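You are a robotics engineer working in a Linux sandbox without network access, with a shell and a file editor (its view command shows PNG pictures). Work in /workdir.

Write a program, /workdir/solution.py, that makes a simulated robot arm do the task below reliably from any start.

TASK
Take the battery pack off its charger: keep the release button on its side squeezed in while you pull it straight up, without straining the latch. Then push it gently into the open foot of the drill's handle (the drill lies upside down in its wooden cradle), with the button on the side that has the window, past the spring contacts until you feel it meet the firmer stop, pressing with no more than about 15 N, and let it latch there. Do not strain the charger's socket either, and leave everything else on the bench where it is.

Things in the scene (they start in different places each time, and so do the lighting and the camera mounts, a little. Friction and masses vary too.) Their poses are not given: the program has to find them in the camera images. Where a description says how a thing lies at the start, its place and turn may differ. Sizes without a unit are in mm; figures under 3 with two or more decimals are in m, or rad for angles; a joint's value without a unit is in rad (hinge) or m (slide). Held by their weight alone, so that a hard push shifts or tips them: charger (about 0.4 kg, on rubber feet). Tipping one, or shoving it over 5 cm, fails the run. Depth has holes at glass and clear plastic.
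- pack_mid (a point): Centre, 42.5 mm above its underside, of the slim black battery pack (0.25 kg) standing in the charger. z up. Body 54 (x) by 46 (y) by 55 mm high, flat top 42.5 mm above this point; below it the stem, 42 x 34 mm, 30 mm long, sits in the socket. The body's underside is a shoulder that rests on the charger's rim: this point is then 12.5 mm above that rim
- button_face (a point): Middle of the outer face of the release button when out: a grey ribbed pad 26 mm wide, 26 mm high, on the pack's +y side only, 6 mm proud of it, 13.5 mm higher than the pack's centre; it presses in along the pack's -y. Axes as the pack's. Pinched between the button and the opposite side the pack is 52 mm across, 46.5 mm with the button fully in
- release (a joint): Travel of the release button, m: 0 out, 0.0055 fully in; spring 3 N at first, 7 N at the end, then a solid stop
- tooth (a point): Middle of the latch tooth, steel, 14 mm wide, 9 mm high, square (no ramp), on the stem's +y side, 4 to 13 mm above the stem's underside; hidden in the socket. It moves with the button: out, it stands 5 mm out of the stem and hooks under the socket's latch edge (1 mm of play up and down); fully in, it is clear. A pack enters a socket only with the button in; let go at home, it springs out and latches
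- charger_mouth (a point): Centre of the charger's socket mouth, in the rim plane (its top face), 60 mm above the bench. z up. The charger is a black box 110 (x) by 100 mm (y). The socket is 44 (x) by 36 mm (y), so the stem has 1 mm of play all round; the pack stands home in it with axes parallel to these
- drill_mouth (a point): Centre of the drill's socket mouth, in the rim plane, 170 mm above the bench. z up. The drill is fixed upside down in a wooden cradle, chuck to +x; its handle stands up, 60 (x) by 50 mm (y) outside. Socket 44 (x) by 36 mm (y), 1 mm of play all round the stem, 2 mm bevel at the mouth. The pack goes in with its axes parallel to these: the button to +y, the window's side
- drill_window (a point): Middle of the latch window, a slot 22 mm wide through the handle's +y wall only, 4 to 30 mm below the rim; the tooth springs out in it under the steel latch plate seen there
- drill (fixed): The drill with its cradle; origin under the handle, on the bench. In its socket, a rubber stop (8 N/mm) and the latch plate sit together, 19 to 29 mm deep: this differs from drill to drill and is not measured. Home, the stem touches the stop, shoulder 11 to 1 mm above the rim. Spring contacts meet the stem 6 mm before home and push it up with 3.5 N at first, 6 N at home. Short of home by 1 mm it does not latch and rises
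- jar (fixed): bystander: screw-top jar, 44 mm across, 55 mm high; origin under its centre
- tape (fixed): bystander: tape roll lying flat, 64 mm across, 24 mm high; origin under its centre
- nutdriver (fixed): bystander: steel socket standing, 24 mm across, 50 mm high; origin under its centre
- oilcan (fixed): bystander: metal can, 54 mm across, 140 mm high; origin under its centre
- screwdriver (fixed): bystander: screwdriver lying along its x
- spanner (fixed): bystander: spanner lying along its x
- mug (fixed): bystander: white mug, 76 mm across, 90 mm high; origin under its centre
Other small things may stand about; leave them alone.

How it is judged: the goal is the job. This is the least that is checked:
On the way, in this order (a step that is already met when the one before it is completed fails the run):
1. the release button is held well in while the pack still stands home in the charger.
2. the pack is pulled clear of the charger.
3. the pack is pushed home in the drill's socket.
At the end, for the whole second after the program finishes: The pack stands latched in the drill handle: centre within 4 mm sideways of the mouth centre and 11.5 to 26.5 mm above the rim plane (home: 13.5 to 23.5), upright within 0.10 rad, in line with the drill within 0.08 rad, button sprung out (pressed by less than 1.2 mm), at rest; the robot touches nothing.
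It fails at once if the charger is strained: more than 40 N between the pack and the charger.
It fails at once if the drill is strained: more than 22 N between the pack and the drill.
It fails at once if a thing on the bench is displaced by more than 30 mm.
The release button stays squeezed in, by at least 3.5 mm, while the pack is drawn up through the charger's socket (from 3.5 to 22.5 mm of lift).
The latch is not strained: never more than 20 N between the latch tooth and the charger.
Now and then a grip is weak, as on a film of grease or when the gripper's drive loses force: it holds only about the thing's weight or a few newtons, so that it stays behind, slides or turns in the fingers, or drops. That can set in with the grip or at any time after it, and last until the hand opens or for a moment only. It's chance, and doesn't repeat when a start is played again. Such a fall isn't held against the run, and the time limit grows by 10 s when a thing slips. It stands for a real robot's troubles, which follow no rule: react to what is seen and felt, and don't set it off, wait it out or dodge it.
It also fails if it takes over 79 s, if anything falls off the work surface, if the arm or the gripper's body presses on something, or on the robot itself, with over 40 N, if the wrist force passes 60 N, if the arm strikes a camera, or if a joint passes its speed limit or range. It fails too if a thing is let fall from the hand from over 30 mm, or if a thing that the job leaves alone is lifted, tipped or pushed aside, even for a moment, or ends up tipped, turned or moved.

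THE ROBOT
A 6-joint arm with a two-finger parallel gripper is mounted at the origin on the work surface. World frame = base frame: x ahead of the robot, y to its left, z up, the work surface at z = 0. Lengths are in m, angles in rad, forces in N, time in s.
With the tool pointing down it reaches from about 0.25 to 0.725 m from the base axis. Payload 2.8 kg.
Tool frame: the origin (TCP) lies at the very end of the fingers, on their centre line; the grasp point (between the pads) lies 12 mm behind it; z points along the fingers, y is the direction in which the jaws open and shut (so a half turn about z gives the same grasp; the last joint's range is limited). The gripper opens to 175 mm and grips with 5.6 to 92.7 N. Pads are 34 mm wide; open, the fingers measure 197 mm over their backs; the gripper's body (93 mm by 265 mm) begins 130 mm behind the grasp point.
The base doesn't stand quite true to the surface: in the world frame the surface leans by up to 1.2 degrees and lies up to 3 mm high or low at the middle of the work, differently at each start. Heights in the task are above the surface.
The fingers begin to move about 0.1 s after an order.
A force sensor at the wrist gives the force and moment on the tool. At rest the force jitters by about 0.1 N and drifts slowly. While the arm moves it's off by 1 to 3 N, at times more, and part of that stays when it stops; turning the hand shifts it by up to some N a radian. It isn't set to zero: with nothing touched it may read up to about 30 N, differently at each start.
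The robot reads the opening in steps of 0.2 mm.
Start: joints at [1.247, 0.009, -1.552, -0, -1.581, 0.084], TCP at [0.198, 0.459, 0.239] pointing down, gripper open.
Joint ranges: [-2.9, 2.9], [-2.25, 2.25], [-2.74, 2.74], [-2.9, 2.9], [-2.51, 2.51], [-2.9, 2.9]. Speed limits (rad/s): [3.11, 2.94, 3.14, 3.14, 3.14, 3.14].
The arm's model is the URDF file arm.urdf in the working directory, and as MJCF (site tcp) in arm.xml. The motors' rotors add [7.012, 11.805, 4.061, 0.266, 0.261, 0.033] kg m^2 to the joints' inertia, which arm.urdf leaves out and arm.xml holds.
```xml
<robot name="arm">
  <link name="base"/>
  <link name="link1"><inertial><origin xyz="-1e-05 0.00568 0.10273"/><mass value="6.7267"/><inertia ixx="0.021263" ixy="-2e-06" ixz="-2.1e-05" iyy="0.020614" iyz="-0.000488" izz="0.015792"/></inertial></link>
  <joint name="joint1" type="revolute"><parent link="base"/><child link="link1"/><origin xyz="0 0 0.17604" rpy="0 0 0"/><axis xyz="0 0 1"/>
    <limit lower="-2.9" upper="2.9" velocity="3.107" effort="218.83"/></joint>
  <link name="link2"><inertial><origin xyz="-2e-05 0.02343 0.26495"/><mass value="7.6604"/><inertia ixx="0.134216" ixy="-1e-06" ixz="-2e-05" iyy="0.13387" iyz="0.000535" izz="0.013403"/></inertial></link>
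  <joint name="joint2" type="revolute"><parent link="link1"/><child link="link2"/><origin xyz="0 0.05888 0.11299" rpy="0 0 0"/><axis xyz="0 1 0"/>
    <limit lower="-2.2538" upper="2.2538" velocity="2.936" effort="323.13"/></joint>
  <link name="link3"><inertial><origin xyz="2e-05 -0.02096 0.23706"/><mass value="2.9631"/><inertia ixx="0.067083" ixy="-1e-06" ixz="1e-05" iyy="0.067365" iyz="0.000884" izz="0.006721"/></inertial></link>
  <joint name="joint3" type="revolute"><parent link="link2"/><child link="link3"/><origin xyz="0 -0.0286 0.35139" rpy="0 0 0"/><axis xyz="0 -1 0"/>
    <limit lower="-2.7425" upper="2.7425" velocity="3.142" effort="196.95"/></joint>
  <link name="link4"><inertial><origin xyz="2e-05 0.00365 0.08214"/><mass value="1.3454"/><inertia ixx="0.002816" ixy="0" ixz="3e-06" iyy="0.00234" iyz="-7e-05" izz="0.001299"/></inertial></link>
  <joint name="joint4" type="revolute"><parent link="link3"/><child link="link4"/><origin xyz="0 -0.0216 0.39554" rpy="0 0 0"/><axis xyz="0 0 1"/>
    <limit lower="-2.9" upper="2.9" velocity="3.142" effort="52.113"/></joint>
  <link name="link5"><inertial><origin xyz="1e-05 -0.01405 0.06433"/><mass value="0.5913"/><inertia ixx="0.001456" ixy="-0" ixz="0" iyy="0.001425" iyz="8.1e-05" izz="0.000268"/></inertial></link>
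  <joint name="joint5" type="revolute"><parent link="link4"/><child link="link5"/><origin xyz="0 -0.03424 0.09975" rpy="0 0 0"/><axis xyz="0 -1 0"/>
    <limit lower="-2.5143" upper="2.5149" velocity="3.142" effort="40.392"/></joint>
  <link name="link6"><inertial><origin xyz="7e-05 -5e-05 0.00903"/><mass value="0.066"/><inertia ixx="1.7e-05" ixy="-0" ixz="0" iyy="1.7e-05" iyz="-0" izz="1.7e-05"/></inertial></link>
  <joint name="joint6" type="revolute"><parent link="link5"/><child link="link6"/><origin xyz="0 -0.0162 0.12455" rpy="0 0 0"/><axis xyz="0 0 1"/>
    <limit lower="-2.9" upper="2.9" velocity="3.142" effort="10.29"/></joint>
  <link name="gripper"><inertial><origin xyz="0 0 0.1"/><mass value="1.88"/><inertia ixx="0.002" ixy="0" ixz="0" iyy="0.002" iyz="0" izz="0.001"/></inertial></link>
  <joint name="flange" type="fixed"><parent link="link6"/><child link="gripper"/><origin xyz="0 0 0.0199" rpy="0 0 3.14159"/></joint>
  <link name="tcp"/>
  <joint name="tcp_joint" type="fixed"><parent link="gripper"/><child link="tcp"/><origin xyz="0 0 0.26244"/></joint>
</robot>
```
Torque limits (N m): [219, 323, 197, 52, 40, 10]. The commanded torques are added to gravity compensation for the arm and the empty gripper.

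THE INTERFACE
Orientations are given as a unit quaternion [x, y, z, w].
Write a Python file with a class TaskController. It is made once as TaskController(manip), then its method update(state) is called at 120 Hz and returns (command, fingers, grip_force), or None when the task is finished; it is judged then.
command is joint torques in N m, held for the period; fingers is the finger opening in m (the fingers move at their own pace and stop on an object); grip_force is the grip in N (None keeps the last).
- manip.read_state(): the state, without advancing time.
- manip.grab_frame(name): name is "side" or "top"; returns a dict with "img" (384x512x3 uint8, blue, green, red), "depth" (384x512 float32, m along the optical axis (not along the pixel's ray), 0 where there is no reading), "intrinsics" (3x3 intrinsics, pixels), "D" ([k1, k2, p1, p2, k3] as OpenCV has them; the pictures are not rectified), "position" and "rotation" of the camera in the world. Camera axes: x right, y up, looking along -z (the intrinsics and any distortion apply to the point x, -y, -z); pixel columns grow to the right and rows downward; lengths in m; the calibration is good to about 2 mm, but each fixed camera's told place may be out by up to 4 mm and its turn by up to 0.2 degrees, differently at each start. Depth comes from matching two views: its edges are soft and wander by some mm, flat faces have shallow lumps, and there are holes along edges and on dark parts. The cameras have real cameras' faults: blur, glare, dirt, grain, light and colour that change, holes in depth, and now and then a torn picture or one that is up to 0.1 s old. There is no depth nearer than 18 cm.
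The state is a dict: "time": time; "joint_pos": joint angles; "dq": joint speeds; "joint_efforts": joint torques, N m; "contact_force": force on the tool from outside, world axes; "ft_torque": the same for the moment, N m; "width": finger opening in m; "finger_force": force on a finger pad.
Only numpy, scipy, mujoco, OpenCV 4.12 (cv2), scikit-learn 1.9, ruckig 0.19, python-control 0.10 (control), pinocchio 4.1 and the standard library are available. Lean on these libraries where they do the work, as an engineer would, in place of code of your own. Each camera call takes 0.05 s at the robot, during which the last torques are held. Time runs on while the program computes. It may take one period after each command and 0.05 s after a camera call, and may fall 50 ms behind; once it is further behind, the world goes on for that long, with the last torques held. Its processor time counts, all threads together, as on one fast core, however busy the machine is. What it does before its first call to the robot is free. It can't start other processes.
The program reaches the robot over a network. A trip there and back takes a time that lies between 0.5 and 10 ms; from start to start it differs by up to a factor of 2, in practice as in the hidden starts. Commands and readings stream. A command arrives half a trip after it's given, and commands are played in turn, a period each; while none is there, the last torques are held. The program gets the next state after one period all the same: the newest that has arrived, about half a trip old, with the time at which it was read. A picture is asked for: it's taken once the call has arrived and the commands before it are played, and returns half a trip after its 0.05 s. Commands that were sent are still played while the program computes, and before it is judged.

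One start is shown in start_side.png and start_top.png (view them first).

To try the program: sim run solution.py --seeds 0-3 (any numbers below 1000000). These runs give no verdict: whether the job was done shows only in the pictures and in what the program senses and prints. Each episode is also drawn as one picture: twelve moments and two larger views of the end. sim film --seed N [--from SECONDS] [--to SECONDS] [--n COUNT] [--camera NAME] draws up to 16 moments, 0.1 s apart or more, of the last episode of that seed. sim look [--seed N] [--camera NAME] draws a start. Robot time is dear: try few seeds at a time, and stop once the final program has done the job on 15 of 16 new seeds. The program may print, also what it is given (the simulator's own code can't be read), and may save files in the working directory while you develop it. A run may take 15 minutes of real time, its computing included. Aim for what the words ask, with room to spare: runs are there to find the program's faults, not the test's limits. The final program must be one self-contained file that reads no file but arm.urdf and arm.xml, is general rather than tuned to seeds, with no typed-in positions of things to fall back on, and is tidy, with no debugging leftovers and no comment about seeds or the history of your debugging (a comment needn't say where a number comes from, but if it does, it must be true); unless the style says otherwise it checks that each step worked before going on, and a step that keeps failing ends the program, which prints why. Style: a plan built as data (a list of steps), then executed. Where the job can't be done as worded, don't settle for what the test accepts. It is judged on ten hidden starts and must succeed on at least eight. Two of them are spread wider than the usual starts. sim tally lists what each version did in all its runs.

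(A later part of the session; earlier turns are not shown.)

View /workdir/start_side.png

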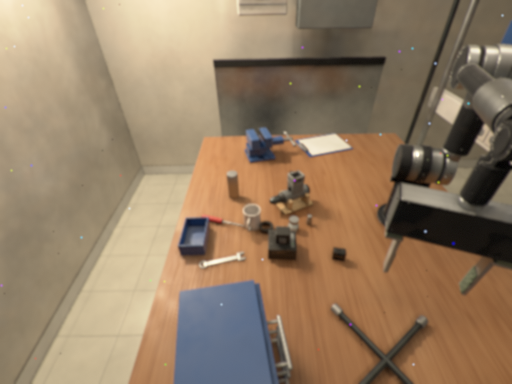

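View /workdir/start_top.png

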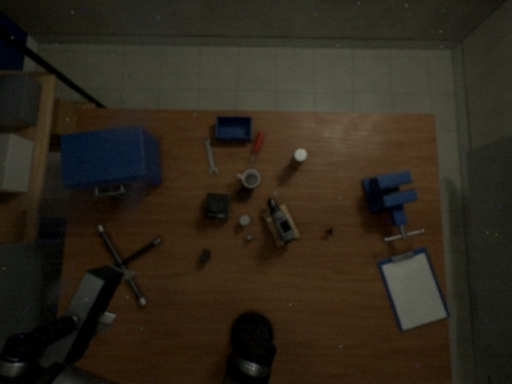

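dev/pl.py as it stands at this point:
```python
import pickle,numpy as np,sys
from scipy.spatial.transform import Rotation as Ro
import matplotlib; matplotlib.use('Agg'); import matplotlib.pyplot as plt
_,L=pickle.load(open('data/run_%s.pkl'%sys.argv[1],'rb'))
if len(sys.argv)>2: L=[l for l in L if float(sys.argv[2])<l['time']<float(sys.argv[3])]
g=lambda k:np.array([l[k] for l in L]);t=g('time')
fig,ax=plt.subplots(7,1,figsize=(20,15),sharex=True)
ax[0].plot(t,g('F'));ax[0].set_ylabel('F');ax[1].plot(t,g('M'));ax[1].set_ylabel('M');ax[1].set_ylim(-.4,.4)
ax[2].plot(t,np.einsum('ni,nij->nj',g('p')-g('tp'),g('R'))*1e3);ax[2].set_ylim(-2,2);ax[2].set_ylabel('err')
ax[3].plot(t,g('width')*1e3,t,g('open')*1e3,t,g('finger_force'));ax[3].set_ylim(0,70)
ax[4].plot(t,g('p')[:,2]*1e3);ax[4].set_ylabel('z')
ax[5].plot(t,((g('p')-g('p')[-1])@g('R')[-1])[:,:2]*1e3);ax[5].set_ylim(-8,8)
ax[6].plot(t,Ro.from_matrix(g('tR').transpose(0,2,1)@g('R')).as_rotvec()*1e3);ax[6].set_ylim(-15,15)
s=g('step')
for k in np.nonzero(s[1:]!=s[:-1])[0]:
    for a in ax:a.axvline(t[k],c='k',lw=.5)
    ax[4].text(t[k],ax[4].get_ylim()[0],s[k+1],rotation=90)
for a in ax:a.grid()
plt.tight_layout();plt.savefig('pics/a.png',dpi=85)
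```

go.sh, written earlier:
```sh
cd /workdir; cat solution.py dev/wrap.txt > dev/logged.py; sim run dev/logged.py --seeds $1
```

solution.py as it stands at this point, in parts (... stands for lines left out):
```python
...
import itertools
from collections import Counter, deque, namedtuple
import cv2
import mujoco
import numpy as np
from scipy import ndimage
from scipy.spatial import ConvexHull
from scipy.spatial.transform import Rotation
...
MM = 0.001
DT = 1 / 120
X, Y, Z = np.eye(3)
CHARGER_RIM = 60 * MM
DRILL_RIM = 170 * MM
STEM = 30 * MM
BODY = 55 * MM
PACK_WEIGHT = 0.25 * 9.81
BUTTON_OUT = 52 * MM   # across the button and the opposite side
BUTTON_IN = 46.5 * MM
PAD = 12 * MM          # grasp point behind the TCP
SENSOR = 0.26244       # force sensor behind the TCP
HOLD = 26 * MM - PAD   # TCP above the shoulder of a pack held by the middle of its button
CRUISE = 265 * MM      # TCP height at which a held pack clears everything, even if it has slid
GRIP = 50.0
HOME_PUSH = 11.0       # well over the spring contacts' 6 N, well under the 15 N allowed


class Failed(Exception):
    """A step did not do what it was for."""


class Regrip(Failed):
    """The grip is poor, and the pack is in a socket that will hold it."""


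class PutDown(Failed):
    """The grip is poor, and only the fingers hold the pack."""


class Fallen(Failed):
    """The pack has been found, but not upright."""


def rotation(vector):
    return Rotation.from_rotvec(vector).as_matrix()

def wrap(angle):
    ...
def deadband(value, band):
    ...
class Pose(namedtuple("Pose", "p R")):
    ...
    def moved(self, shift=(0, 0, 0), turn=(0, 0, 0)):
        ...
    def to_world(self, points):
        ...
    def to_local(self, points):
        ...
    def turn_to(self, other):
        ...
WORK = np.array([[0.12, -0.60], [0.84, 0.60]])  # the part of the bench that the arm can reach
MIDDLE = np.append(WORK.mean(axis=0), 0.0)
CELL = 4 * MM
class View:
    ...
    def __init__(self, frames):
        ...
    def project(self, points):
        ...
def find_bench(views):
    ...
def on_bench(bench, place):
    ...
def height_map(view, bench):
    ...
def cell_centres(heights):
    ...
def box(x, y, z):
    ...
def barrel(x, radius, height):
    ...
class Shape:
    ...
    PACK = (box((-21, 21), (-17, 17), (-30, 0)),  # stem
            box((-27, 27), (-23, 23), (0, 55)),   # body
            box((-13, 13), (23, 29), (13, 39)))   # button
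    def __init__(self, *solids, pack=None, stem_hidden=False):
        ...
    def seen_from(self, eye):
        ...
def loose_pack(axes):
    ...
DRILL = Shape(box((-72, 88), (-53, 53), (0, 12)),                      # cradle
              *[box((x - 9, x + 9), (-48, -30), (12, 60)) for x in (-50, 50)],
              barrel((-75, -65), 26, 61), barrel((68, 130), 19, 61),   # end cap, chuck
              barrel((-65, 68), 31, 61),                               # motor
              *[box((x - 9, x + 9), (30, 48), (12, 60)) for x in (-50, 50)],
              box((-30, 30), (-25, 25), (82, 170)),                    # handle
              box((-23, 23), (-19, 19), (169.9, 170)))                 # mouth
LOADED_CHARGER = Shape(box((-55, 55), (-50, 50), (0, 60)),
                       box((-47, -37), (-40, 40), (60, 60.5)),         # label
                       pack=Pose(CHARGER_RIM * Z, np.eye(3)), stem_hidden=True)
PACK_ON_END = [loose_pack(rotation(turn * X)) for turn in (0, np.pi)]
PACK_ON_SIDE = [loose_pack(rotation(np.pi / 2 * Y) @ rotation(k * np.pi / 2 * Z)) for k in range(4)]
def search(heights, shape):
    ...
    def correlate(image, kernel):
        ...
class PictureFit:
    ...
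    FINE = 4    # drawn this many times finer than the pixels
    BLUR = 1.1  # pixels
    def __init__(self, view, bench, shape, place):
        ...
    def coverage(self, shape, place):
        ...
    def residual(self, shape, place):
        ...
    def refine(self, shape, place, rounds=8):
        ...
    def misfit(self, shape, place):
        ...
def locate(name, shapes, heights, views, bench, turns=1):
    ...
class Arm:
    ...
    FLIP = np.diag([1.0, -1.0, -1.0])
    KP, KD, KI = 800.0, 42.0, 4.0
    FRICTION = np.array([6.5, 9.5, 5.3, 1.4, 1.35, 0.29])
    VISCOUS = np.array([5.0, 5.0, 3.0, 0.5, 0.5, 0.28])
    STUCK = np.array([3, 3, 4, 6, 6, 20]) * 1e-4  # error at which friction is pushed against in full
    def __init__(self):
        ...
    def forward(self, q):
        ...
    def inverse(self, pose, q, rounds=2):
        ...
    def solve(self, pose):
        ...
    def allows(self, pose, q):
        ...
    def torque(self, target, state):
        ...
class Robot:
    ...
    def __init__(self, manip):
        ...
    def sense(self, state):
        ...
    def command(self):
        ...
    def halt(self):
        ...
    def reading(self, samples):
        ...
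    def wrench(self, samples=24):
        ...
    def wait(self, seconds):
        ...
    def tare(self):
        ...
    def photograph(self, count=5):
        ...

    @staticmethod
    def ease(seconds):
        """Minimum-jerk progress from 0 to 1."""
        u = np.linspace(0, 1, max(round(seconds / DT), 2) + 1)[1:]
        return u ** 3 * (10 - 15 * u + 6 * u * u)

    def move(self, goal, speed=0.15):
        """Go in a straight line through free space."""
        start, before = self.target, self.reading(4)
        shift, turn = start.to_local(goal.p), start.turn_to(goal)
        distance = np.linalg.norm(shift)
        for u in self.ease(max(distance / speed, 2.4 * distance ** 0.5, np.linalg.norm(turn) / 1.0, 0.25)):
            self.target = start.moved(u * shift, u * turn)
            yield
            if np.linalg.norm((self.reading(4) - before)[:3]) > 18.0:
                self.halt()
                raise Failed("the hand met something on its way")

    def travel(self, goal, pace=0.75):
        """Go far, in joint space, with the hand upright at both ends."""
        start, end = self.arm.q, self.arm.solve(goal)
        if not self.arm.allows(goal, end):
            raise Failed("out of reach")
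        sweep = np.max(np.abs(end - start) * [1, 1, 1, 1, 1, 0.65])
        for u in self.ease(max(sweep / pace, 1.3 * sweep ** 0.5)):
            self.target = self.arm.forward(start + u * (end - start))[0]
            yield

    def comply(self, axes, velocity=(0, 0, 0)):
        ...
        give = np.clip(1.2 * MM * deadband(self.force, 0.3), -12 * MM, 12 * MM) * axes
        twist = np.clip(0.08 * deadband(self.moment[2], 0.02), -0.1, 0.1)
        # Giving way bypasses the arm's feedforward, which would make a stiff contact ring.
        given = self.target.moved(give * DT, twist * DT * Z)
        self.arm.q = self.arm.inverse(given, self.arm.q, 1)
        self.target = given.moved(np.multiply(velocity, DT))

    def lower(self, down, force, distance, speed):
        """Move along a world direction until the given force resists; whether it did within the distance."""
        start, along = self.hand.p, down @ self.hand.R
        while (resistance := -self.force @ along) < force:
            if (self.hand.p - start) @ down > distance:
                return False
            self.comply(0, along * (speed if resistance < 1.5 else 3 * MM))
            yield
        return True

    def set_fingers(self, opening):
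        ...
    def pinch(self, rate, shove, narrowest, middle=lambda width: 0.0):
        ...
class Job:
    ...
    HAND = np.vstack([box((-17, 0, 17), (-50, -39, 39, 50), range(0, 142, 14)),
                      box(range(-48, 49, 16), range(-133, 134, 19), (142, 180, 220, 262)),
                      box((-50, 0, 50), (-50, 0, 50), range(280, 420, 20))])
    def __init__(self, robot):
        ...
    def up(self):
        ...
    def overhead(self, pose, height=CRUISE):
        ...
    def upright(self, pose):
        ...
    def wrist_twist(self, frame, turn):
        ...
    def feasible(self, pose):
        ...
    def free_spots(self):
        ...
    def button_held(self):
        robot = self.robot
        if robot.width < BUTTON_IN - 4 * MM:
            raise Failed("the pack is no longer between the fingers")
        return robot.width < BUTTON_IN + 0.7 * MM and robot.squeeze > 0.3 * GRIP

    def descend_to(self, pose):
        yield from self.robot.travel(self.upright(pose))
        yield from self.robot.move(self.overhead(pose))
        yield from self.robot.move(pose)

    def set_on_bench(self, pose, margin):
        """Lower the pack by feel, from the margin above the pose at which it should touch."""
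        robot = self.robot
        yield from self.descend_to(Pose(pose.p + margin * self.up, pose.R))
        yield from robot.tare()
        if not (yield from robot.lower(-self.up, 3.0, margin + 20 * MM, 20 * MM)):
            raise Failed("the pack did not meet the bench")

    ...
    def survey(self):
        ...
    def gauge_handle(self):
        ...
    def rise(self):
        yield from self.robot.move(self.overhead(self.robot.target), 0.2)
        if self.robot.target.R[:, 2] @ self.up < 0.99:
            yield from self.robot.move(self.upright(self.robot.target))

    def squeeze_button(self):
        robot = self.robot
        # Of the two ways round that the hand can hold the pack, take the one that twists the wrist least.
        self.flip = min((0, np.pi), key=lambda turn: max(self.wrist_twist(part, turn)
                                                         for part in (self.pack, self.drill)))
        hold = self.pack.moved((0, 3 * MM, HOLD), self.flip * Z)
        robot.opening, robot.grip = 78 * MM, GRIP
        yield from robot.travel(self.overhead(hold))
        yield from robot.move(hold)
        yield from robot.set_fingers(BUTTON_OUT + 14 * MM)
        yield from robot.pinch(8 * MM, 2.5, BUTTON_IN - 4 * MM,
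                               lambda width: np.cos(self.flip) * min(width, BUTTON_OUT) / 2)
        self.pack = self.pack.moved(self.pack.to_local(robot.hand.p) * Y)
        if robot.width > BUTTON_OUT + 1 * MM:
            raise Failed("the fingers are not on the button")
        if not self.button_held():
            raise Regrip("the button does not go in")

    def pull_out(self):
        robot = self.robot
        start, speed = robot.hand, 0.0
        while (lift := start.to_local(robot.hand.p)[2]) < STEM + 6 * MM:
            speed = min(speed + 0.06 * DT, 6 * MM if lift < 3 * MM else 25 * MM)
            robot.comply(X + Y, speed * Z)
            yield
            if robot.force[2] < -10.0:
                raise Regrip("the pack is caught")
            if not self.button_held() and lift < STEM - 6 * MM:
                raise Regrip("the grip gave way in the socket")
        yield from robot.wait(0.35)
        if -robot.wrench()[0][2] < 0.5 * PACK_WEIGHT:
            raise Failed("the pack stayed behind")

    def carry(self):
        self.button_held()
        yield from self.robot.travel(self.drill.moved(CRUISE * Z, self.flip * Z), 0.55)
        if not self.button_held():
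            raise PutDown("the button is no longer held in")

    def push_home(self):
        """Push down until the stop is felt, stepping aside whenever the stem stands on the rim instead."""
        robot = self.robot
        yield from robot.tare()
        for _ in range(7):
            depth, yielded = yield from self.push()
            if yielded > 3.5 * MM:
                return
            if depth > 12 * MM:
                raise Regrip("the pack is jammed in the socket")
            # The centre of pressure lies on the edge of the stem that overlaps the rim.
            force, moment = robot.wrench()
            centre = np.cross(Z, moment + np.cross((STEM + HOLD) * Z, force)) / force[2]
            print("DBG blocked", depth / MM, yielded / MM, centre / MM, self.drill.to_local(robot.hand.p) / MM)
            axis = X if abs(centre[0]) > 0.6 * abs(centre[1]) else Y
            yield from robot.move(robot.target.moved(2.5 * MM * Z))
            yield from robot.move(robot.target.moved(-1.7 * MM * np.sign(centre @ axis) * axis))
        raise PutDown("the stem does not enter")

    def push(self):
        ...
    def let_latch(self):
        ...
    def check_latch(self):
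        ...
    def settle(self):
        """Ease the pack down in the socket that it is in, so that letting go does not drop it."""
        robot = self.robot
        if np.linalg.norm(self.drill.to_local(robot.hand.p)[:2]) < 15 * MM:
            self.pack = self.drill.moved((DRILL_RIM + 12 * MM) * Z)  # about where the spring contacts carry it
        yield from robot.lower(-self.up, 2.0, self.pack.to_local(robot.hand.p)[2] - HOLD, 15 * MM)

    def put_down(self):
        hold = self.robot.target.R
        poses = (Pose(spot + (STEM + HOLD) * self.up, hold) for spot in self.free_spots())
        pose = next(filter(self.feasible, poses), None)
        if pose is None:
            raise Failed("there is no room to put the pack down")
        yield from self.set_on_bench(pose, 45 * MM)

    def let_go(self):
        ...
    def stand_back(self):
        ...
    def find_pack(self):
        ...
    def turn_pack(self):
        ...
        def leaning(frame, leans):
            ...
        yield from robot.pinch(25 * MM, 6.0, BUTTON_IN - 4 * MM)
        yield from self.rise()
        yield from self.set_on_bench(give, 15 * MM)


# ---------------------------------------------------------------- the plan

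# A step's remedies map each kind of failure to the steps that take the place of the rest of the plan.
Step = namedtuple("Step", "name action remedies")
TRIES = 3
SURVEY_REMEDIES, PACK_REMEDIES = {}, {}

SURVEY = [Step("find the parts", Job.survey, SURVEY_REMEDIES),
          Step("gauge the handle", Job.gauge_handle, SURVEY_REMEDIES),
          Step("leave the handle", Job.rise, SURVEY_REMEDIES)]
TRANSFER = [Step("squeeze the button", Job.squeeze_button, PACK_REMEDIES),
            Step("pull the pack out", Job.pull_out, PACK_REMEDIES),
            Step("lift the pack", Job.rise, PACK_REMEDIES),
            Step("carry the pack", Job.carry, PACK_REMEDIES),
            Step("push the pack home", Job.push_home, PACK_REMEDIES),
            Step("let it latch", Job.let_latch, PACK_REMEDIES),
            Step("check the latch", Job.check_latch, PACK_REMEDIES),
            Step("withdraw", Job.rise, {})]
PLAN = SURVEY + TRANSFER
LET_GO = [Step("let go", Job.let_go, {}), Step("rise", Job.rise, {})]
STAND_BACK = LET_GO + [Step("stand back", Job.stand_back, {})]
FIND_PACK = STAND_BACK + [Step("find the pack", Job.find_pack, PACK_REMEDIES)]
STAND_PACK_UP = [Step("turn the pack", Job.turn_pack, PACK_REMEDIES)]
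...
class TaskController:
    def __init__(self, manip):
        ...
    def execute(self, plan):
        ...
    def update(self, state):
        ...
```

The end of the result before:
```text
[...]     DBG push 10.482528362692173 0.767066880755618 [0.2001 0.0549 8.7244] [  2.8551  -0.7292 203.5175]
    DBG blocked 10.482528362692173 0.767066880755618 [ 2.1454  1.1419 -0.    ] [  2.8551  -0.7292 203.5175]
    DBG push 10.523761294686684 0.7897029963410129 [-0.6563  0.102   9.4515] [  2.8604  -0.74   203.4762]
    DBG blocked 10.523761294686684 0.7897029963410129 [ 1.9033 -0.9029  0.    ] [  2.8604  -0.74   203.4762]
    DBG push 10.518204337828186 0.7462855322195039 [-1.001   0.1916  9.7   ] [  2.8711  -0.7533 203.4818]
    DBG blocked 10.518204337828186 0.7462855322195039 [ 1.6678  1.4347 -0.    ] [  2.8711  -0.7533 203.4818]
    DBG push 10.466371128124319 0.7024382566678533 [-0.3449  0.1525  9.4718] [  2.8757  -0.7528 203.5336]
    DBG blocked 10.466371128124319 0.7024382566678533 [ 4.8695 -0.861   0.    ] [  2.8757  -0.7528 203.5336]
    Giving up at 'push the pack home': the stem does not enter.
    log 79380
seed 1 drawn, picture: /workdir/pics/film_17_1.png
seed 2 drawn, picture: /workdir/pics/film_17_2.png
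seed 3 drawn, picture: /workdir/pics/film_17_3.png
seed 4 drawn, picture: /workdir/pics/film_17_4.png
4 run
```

```bash
cd /workdir; python dev/pl.py 79380 13 45; sim film --seed 4 --from 20 --to 42 --n 12 --camera side
```

View /workdir/pics/a.png

View /workdir/pics/film_17_4.png

```text
picture: /workdir/pics/part_1_4.png
```

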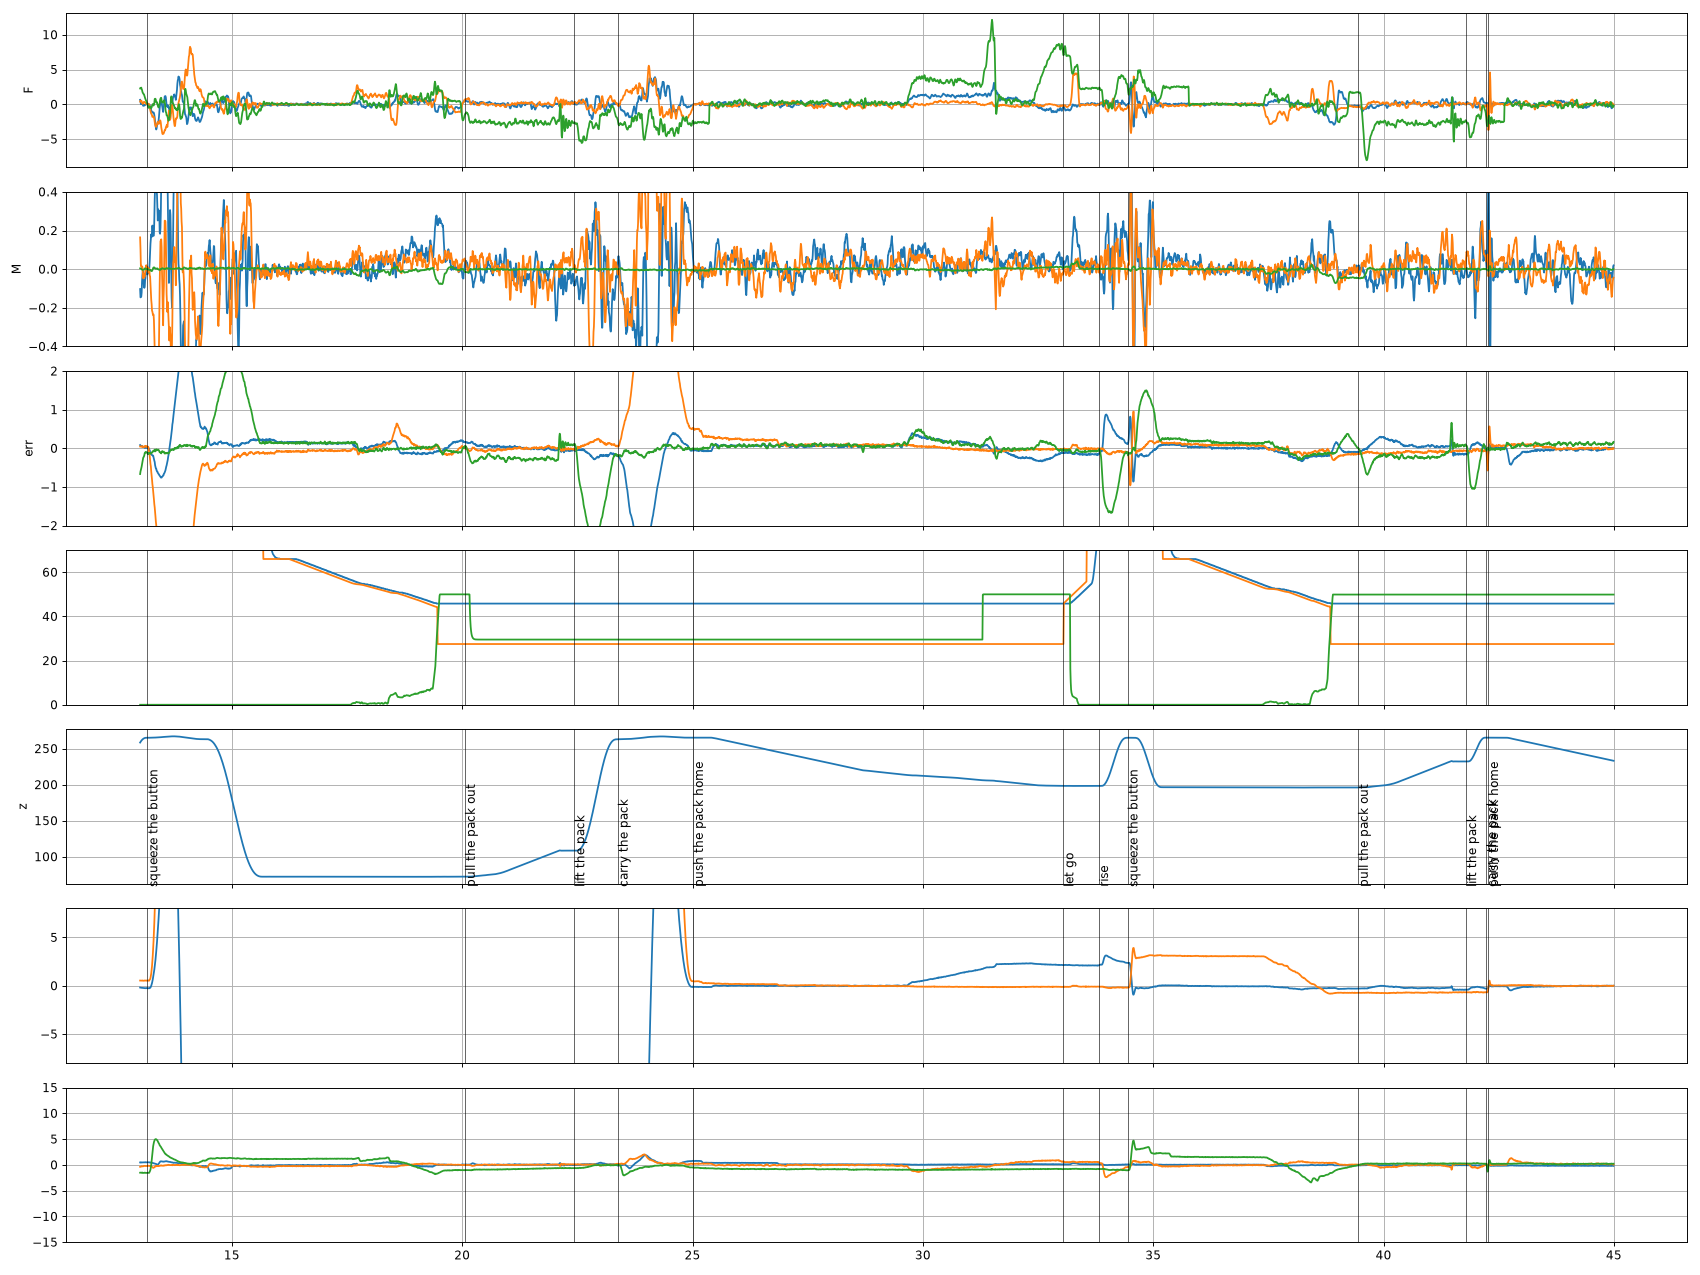

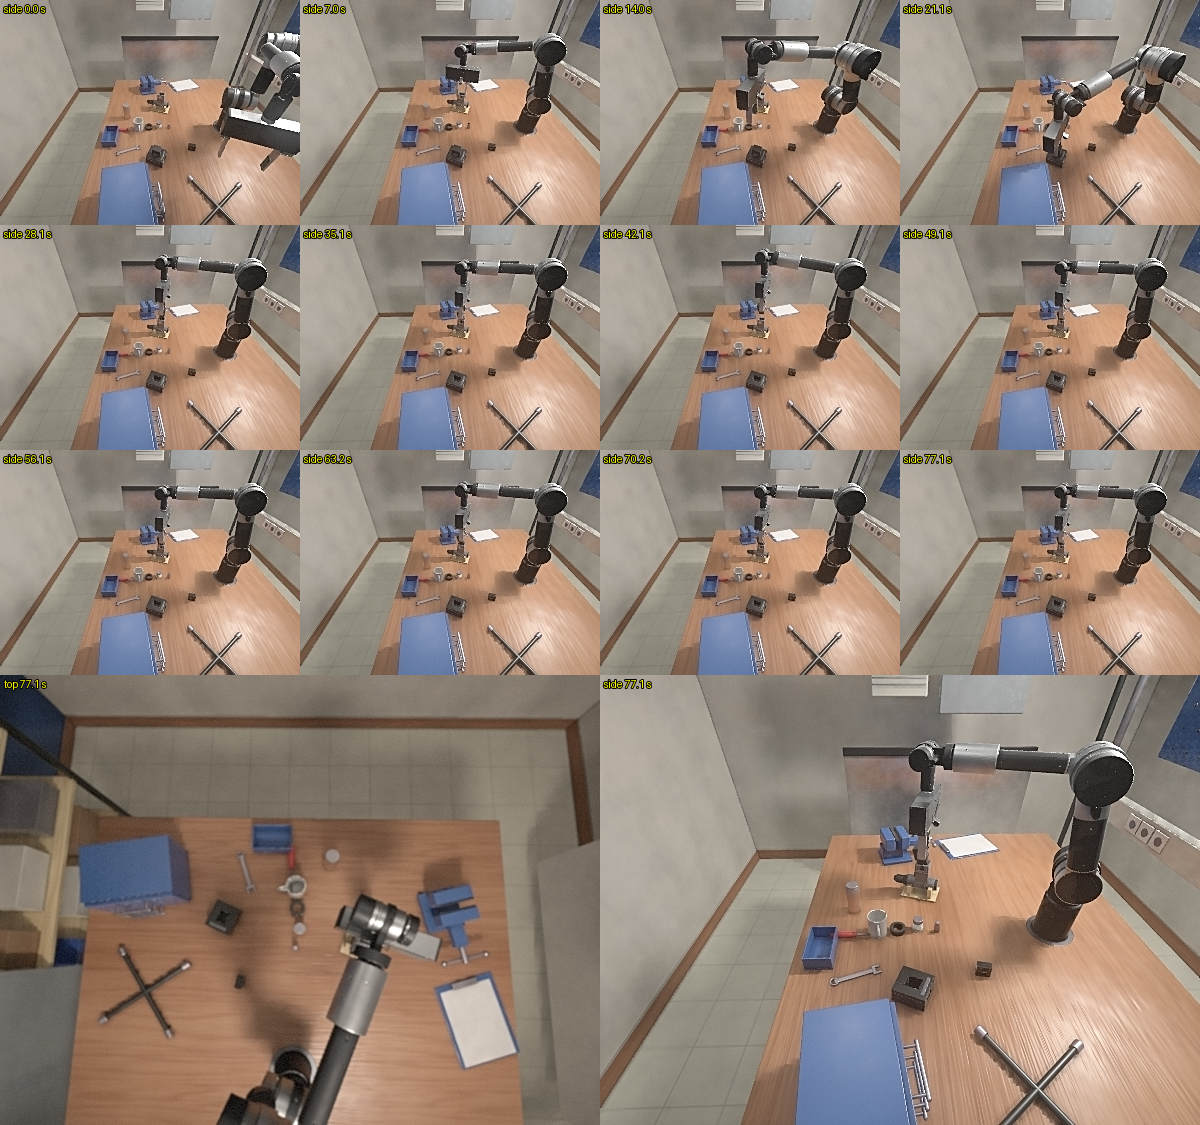

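```bash
cd /workdir; python - <<'E'
s=open('solution.py').read()
def rep(a,b):
    global s
    assert s.count(a)==1,(a,s.count(a))
    s=s.replace(a,b)
rep('''    """The grip is poor, and the pack is in a socket that will hold it."""
''','''    """The grip is poor, and the pack has not left the place where it stood."""
''')
rep('''class Fallen(''','''class Unlatched(Failed):
    """The pack is in the drill's socket, but not latched."""


class Fallen(''')
rep('''    def move(self, goal, speed=0.15):''','''    def move(self, goal, speed=0.15):''')
rep('''        for u in self.ease(max(distance / speed, 2.4 * distance ** 0.5, np.linalg.norm(turn) / 1.0, 0.25)):
''','''        for u in self.ease(max(distance / speed, 2.4 * distance ** 0.5, np.max(np.abs(turn) / [0.6, 0.6, 1.2]))):
''')
rep("max(sweep / pace, 1.3 * sweep ** 0.5)","max(sweep / pace, 1.3 * sweep ** 0.5, 0.4)")
rep('''    def lower(self''','''    def nudge(self, shift, speed):
        """A short move in the hand's axes that gives way to sideways force."""
        seconds = np.linalg.norm(shift) / speed
        for step in np.diff(self.ease(seconds), prepend=0):
            self.comply(X + Y, shift * step / DT)
            yield

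    def lower(self''')
rep('''        return robot.width < BUTTON_IN + 0.7 * MM and robot.squeeze > 0.3 * GRIP
''','''        return robot.width < BUTTON_IN + 0.7 * MM

    def grip_firm(self):
        return self.button_held() and self.robot.squeeze > 0.9 * GRIP

    def depth(self):
        """How far the stem of a pack held as intended is below the drill's rim."""
        return DRILL_RIM + STEM + HOLD - self.drill.to_local(self.robot.hand.p)[2]
''')
rep('''        yield from self.robot.move(self.overhead(self.robot.target), 0.2)
        if self.robot.target.R[:, 2] @ self.up < 0.99:
            yield from self.robot.move(self.upright(self.robot.target))
''','''        robot = self.robot
        yield from robot.move(self.overhead(robot.target), 0.12 if robot.squeeze > 1.0 else 0.2)
        if robot.target.R[:, 2] @ self.up < 0.99:
            yield from robot.move(self.upright(robot.target))
''')
rep('''        if not self.button_held():
            raise Regrip("the button does not go in")''','''        if not self.grip_firm():
            raise Regrip("the button is not squeezed firmly in")''')
rep("if not self.button_held() and lift <","if not self.grip_firm() and lift <")
a=s.index('    def push_home'); b=s.index('    def put_down')
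s=s[:a]+'''    def enter_socket(self):
        """Feel for the mouth, stepping aside whenever the stem lands on the rim."""
        robot = self.robot
        yield from robot.tare()
        entered = 8 * MM  # past the bevel, short of the spring contacts
        for _ in range(6):
            if not (yield from self.touch_rim(entered)):
                return
            if self.depth() < -15 * MM:
                raise PutDown("the pack has slid in the fingers")
            entered = min(entered, self.depth() + 8 * MM)
            # The edge of the stem that overlaps the rim is where the load bears; the bevel also pushes it inward.
            force, moment = robot.wrench()
            bearing = np.cross(Z, moment + np.cross((STEM + HOLD) * Z, force)) / force[2]
            inward = 40 * MM * force / force[2] - bearing
            axis = X if abs(inward[0]) > 0.5 * abs(inward[1]) else Y
            print("DBG rim", self.depth() / MM, force, bearing / MM, self.drill.to_local(robot.hand.p) / MM)
            yield from robot.nudge(2 * MM * Z, 8 * MM)
            yield from robot.nudge(1.6 * MM * np.sign(inward @ axis) * axis, 5 * MM)
        raise PutDown("the stem does not enter")

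    def touch_rim(self, entered):
        """Go down to the given depth, or until lightly stopped; whether it was stopped.

        Pressing on would turn the pack in a weak grip, so a touch lasts for one millimetre at most.
        """
        robot = self.robot
        free, pressed, speed = self.depth(), 0.0, 0.0
        while (depth := self.depth()) < entered:
            if not self.button_held():
                raise PutDown("the button is no longer held in")
            if robot.force[2] < 2.0:
                free, pressed = depth, 0.0
                speed = min(speed + 0.1 * DT, 15 * MM if depth < -5 * MM else 6 * MM)
            else:
                pressed += DT
                speed = min((5.5 - robot.force[2]) * 0.7 * MM, max(free + 1 * MM - depth, 0) * 5)
            if pressed > 0.4:
                return True
            robot.comply(X + Y, -speed * Z)
            yield
        return False

    def push_home(self):
        """Push until firmly resisted. The stop comes after 6 mm of spring; a jam is firm at once."""
        robot = self.robot
        free, pressed = self.depth(), 0.0
        for _ in robot.wait(10):
            depth, resistance = self.depth(), robot.force[2]
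            if resistance < 2.0:
                free = depth
            if not self.button_held() or depth - free > 9.5 * MM or depth > 36 * MM:
                raise Unlatched("the fingers slide on the pack")
            past_spring = depth - free > 3.5 * MM
            limit = HOME_PUSH if past_spring else 8.0
            pressed = pressed + DT if resistance > limit - 0.8 else 0.0
            if pressed > 0.3:
                print("DBG push", depth / MM, (depth - free) / MM, robot.wrench()[0], self.drill.to_local(robot.hand.p) / MM)
                if past_spring:
                    return
                break
            robot.comply(X + Y, -min(7 * MM, (limit + 0.3 - resistance) * 0.8 * MM) * Z)
            yield
        raise PutDown("the pack jams in the socket")

    def let_latch(self):
        """Ease the fingers open while they still hold the pack down. The button follows them only if it latches."""
        robot = self.robot
        robot.opening = robot.width - 1 * MM
        followed = False
        while robot.opening < BUTTON_OUT + 5 * MM:
            robot.opening += 10 * MM * DT
            followed = followed or self.button_out()
            robot.comply(Y)
            yield
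        if not followed:
            raise Unlatched("the button has not sprung out")
        yield from robot.set_fingers(75 * MM)

    # ---- remedies

    def settle(self):
        """Ease the pack back down, so that letting go does not drop it."""
        robot = self.robot
        yield from robot.lower(-self.up, 2.0, self.pack.to_local(robot.hand.p)[2] - HOLD, 15 * MM)

    def press_top(self):
        """Push the pack on to the stop with the fingertips."""
        robot = self.robot
        yield from robot.move(self.drill.moved((DRILL_RIM + STEM + BODY + 5 * MM) * Z, self.flip * Z))
        yield from robot.set_fingers(10 * MM)
        yield from robot.tare()
        if not (yield from robot.lower(-self.up, HOME_PUSH, 40 * MM, 12 * MM)):
            raise Failed("the pack is not in the drill")
        self.pack = self.drill.moved((self.drill.to_local(robot.hand.p)[2] - BODY) * Z)
        print("DBG top", (self.drill.to_local(robot.hand.p)[2] - BODY - DRILL_RIM) / MM)
        yield from robot.wait(0.3)
        yield from robot.nudge(10 * MM * Z, 20 * MM)

    def feel_button(self):
        """Touch the button, too lightly to unlatch it, to learn whether it is out."""
        robot = self.robot
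        yield from robot.set_fingers(70 * MM)
        yield from robot.move(self.pack.moved((0, 2 * MM, HOLD), self.flip * Z))
        yield from robot.set_fingers(BUTTON_OUT + 6 * MM)
        yield from robot.tare()
        for _ in robot.wait(1.5):
            robot.opening = max(robot.opening - 7 * MM * DT, BUTTON_OUT - 1 * MM)
            robot.comply(Y)
            yield
        print("DBG feel", robot.width, robot.squeeze, robot.force, self.drill.to_local(robot.hand.p) / MM)
        if not self.button_out():
            raise Failed("the pack has not latched")

    def back_out(self):
        while self.depth() > -15 * MM:
            self.robot.comply(X + Y, (5 if self.robot.force[2] < -4.0 else 20) * MM * Z)
            yield

'''+s[b:]
rep('''    def grip_firm(self):''','''    def button_out(self):
        """Whether a finger feels the button, in the drill, farther out than a tooth against the wall allows."""
        robot = self.robot
        finger = self.drill.to_local(robot.hand.p)[1] + robot.width / 2
        return robot.squeeze > 1.5 and robot.width > BUTTON_OUT - 1.5 * MM and finger > 26 * MM

    def grip_firm(self):''')
a=s.index("# A step's remedies map"); b=s.index('class TaskController')
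s=s[:a]+'''# A step's remedies map each kind of failure to the steps that then take the place of the rest of the plan.
Step = namedtuple("Step", "name action remedies")
TRIES = 3
SURVEY_REMEDIES, PACK_REMEDIES = {}, {}

RISE = Step("rise", Job.rise, {})
TRANSFER = [Step("squeeze the button", Job.squeeze_button, PACK_REMEDIES),
            Step("pull the pack out", Job.pull_out, PACK_REMEDIES),
            RISE,
            Step("carry the pack", Job.carry, PACK_REMEDIES),
            Step("enter the socket", Job.enter_socket, PACK_REMEDIES),
            Step("push the pack home", Job.push_home, PACK_REMEDIES),
            Step("let it latch", Job.let_latch, PACK_REMEDIES),
            RISE]
PLAN = [Step("find the parts", Job.survey, SURVEY_REMEDIES),
        Step("gauge the handle", Job.gauge_handle, SURVEY_REMEDIES),
        RISE,
        *TRANSFER]

LET_GO = [Step("let go", Job.let_go, {}), RISE]
STAND_BACK = [*LET_GO, Step("stand back", Job.stand_back, {})]
START_OVER = [*STAND_BACK, Step("find the pack", Job.find_pack, PACK_REMEDIES), *TRANSFER]

SURVEY_REMEDIES[Failed] = [*STAND_BACK, *PLAN]
PACK_REMEDIES.update({
    Failed: START_OVER,
    Regrip: [Step("settle the pack", Job.settle, {}), *LET_GO, *TRANSFER],
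    PutDown: [Step("back out", Job.back_out, {}), RISE,
              Step("put the pack down", Job.put_down, PACK_REMEDIES), *START_OVER],
    Fallen: [Step("turn the pack", Job.turn_pack, PACK_REMEDIES), *START_OVER],
    Unlatched: [*LET_GO, Step("press the pack home", Job.press_top, PACK_REMEDIES),
                Step("feel the button", Job.feel_button, PACK_REMEDIES), *LET_GO]})


'''+s[b:]
open('solution.py','w').write(s)
E
python -c "import solution" && bash dev/go.sh 6-11
```

```text
seed 6: ran (39.78 s, 1.22 s of it while the program computed)
  peaks (forces smoothed over 0.04 s; joint_speed as a share of its limit): {'wrist_N': 9.62, 'joint_speed': 0.71}
  printed:
    0.0 find the parts | 0.8 gauge the handle | 11.7 rise | 12.5 squeeze the button | 19.4 pull the pack out | 21.9 rise | 23.1 carry the pack | 24.6 enter the socket | DBG rim 2.920872701779764 [1.3861 0.05   5.7967] [-20.9813   0.5828   0.    ] [  0.55    -0.039  211.0791]
    31.6 push the pack home | DBG push 29.44630169356491 6.657834750940672 [ 0.0918  0.2985 11.1124] [  1.9524  -0.076  184.5537]
    36.0 let it latch | 37.5 rise | The pack is latched in the drill.
    log 18766
seed 7: ran (37.16 s, 1.14 s of it while the program computed)
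  peaks (forces smoothed over 0.04 s; joint_speed as a share of its limit): {'wrist_N': 9.97, 'joint_speed': 0.71}
  printed:
    0.0 find the parts | 0.8 gauge the handle | 11.0 rise | 11.9 squeeze the button | 18.6 pull the pack out | 20.9 rise | 22.2 carry the pack | 23.1 enter the socket | 29.0 push the pack home | DBG push 29.085789469499577 6.807411200966423 [ 0.8652 -0.1428 11.3583] [ -0.7468   0.0943 184.9142]
    33.5 let it latch | 35.0 rise | The pack is latched in the drill.
    log 50032
seed 8: ran (39.23 s, 1.32 s of it while the program computed)
  peaks (forces smoothed over 0.04 s; joint_speed as a share of its limit): {'wrist_N': 9.88, 'joint_speed': 0.71}
  printed:
    0.0 find the parts | 0.8 gauge the handle | 12.1 rise | 12.9 squeeze the button | 19.5 pull the pack out | 21.8 rise | 23.1 carry the pack | 24.4 enter the socket | DBG rim 2.614482878705443 [ 1.0952 -0.1514  3.796 ] [-6.5582 21.9852  0.    ] [  0.516    0.0151 211.3855]
    31.3 push the pack home | DBG push 27.690006885076944 6.595456615037104 [ 0.6075  0.8891 11.0999] [  2.1092   0.0219 186.31  ]
    35.5 let it latch | 37.0 rise | The pack is latched in the drill.
    log 01367
seed 9: ran (37.63 s, 1.23 s of it while the program computed)
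  peaks (forces smoothed over 0.04 s; joint_speed as a share of its limit): {'wrist_N': 10.12, 'joint_speed': 0.72}
  printed:
    0.0 find the parts | 0.8 gauge the handle | 11.4 rise | 12.2 squeeze the button | 19.0 pull the pack out | 21.3 rise | 22.6 carry the pack | 24.1 enter the socket | 29.8 push the pack home | DBG push 27.53764545541859 6.838675172559011 [ 1.1789 -0.1328 11.7645] [  0.0228   0.4434 186.4624]
    33.9 let it latch | 35.4 rise | The pack is latched in the drill.
    log 88346
seed 10: ran (39.07 s, 1.07 s of it while the program computed)
  peaks (forces smoothed over 0.04 s; joint_speed as a share of its limit): {'wrist_N': 11.51, 'joint_speed': 0.72}
  printed:
    0.0 find the parts | 0.8 gauge the handle | 12.1 rise | 12.9 squeeze the button | 20.1 pull the pack out | 22.5 rise | 23.8 carry the pack | 25.6 enter the socket | 31.2 push the pack home | DBG push 26.848164372854892 6.620165139110401 [ 0.5664  0.1387 11.2486] [ -0.1682   0.0108 187.1518]
    35.4 let it latch | 36.9 rise | The pack is latched in the drill.
    log 16249
seed 11: ran (39.08 s, 1.13 s of it while the program computed)
  peaks (forces smoothed over 0.04 s; joint_speed as a share of its limit): {'wrist_N': 9.0, 'joint_speed': 0.71}
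  printed:
    0.0 find the parts | 0.8 gauge the handle | 11.7 rise | 12.5 squeeze the button | 19.3 pull the pack out | 21.7 rise | 23.0 carry the pack | 23.8 enter the socket | DBG rim 0.47669778891443193 [-0.032  -0.0345  6.4836] [-20.2778  10.2519   0.    ] [  0.0595  -0.4471 213.5233]
    DBG rim 1.9253703406779399 [ 1.4125 -0.264   5.879 ] [-11.8888  12.9859   0.    ] [  2.0604  -0.3727 212.0746]
    32.1 push the pack home | DBG push 21.994412247738016 6.638706732023603 [ 0.5406  0.279  11.1149] [  3.657   -0.4995 192.0056]
    35.4 let it latch | 36.9 rise | The pack is latched in the drill.
    log 60153
seed 6 drawn, picture: /workdir/pics/film_23_6.png
seed 7 drawn, picture: /workdir/pics/film_23_7.png
seed 8 drawn, picture: /workdir/pics/film_23_8.png
seed 9 drawn, picture: /workdir/pics/film_23_9.png
seed 10 drawn, picture: /workdir/pics/film_23_10.png
seed 11 drawn, picture: /workdir/pics/film_23_11.png
6 run
```

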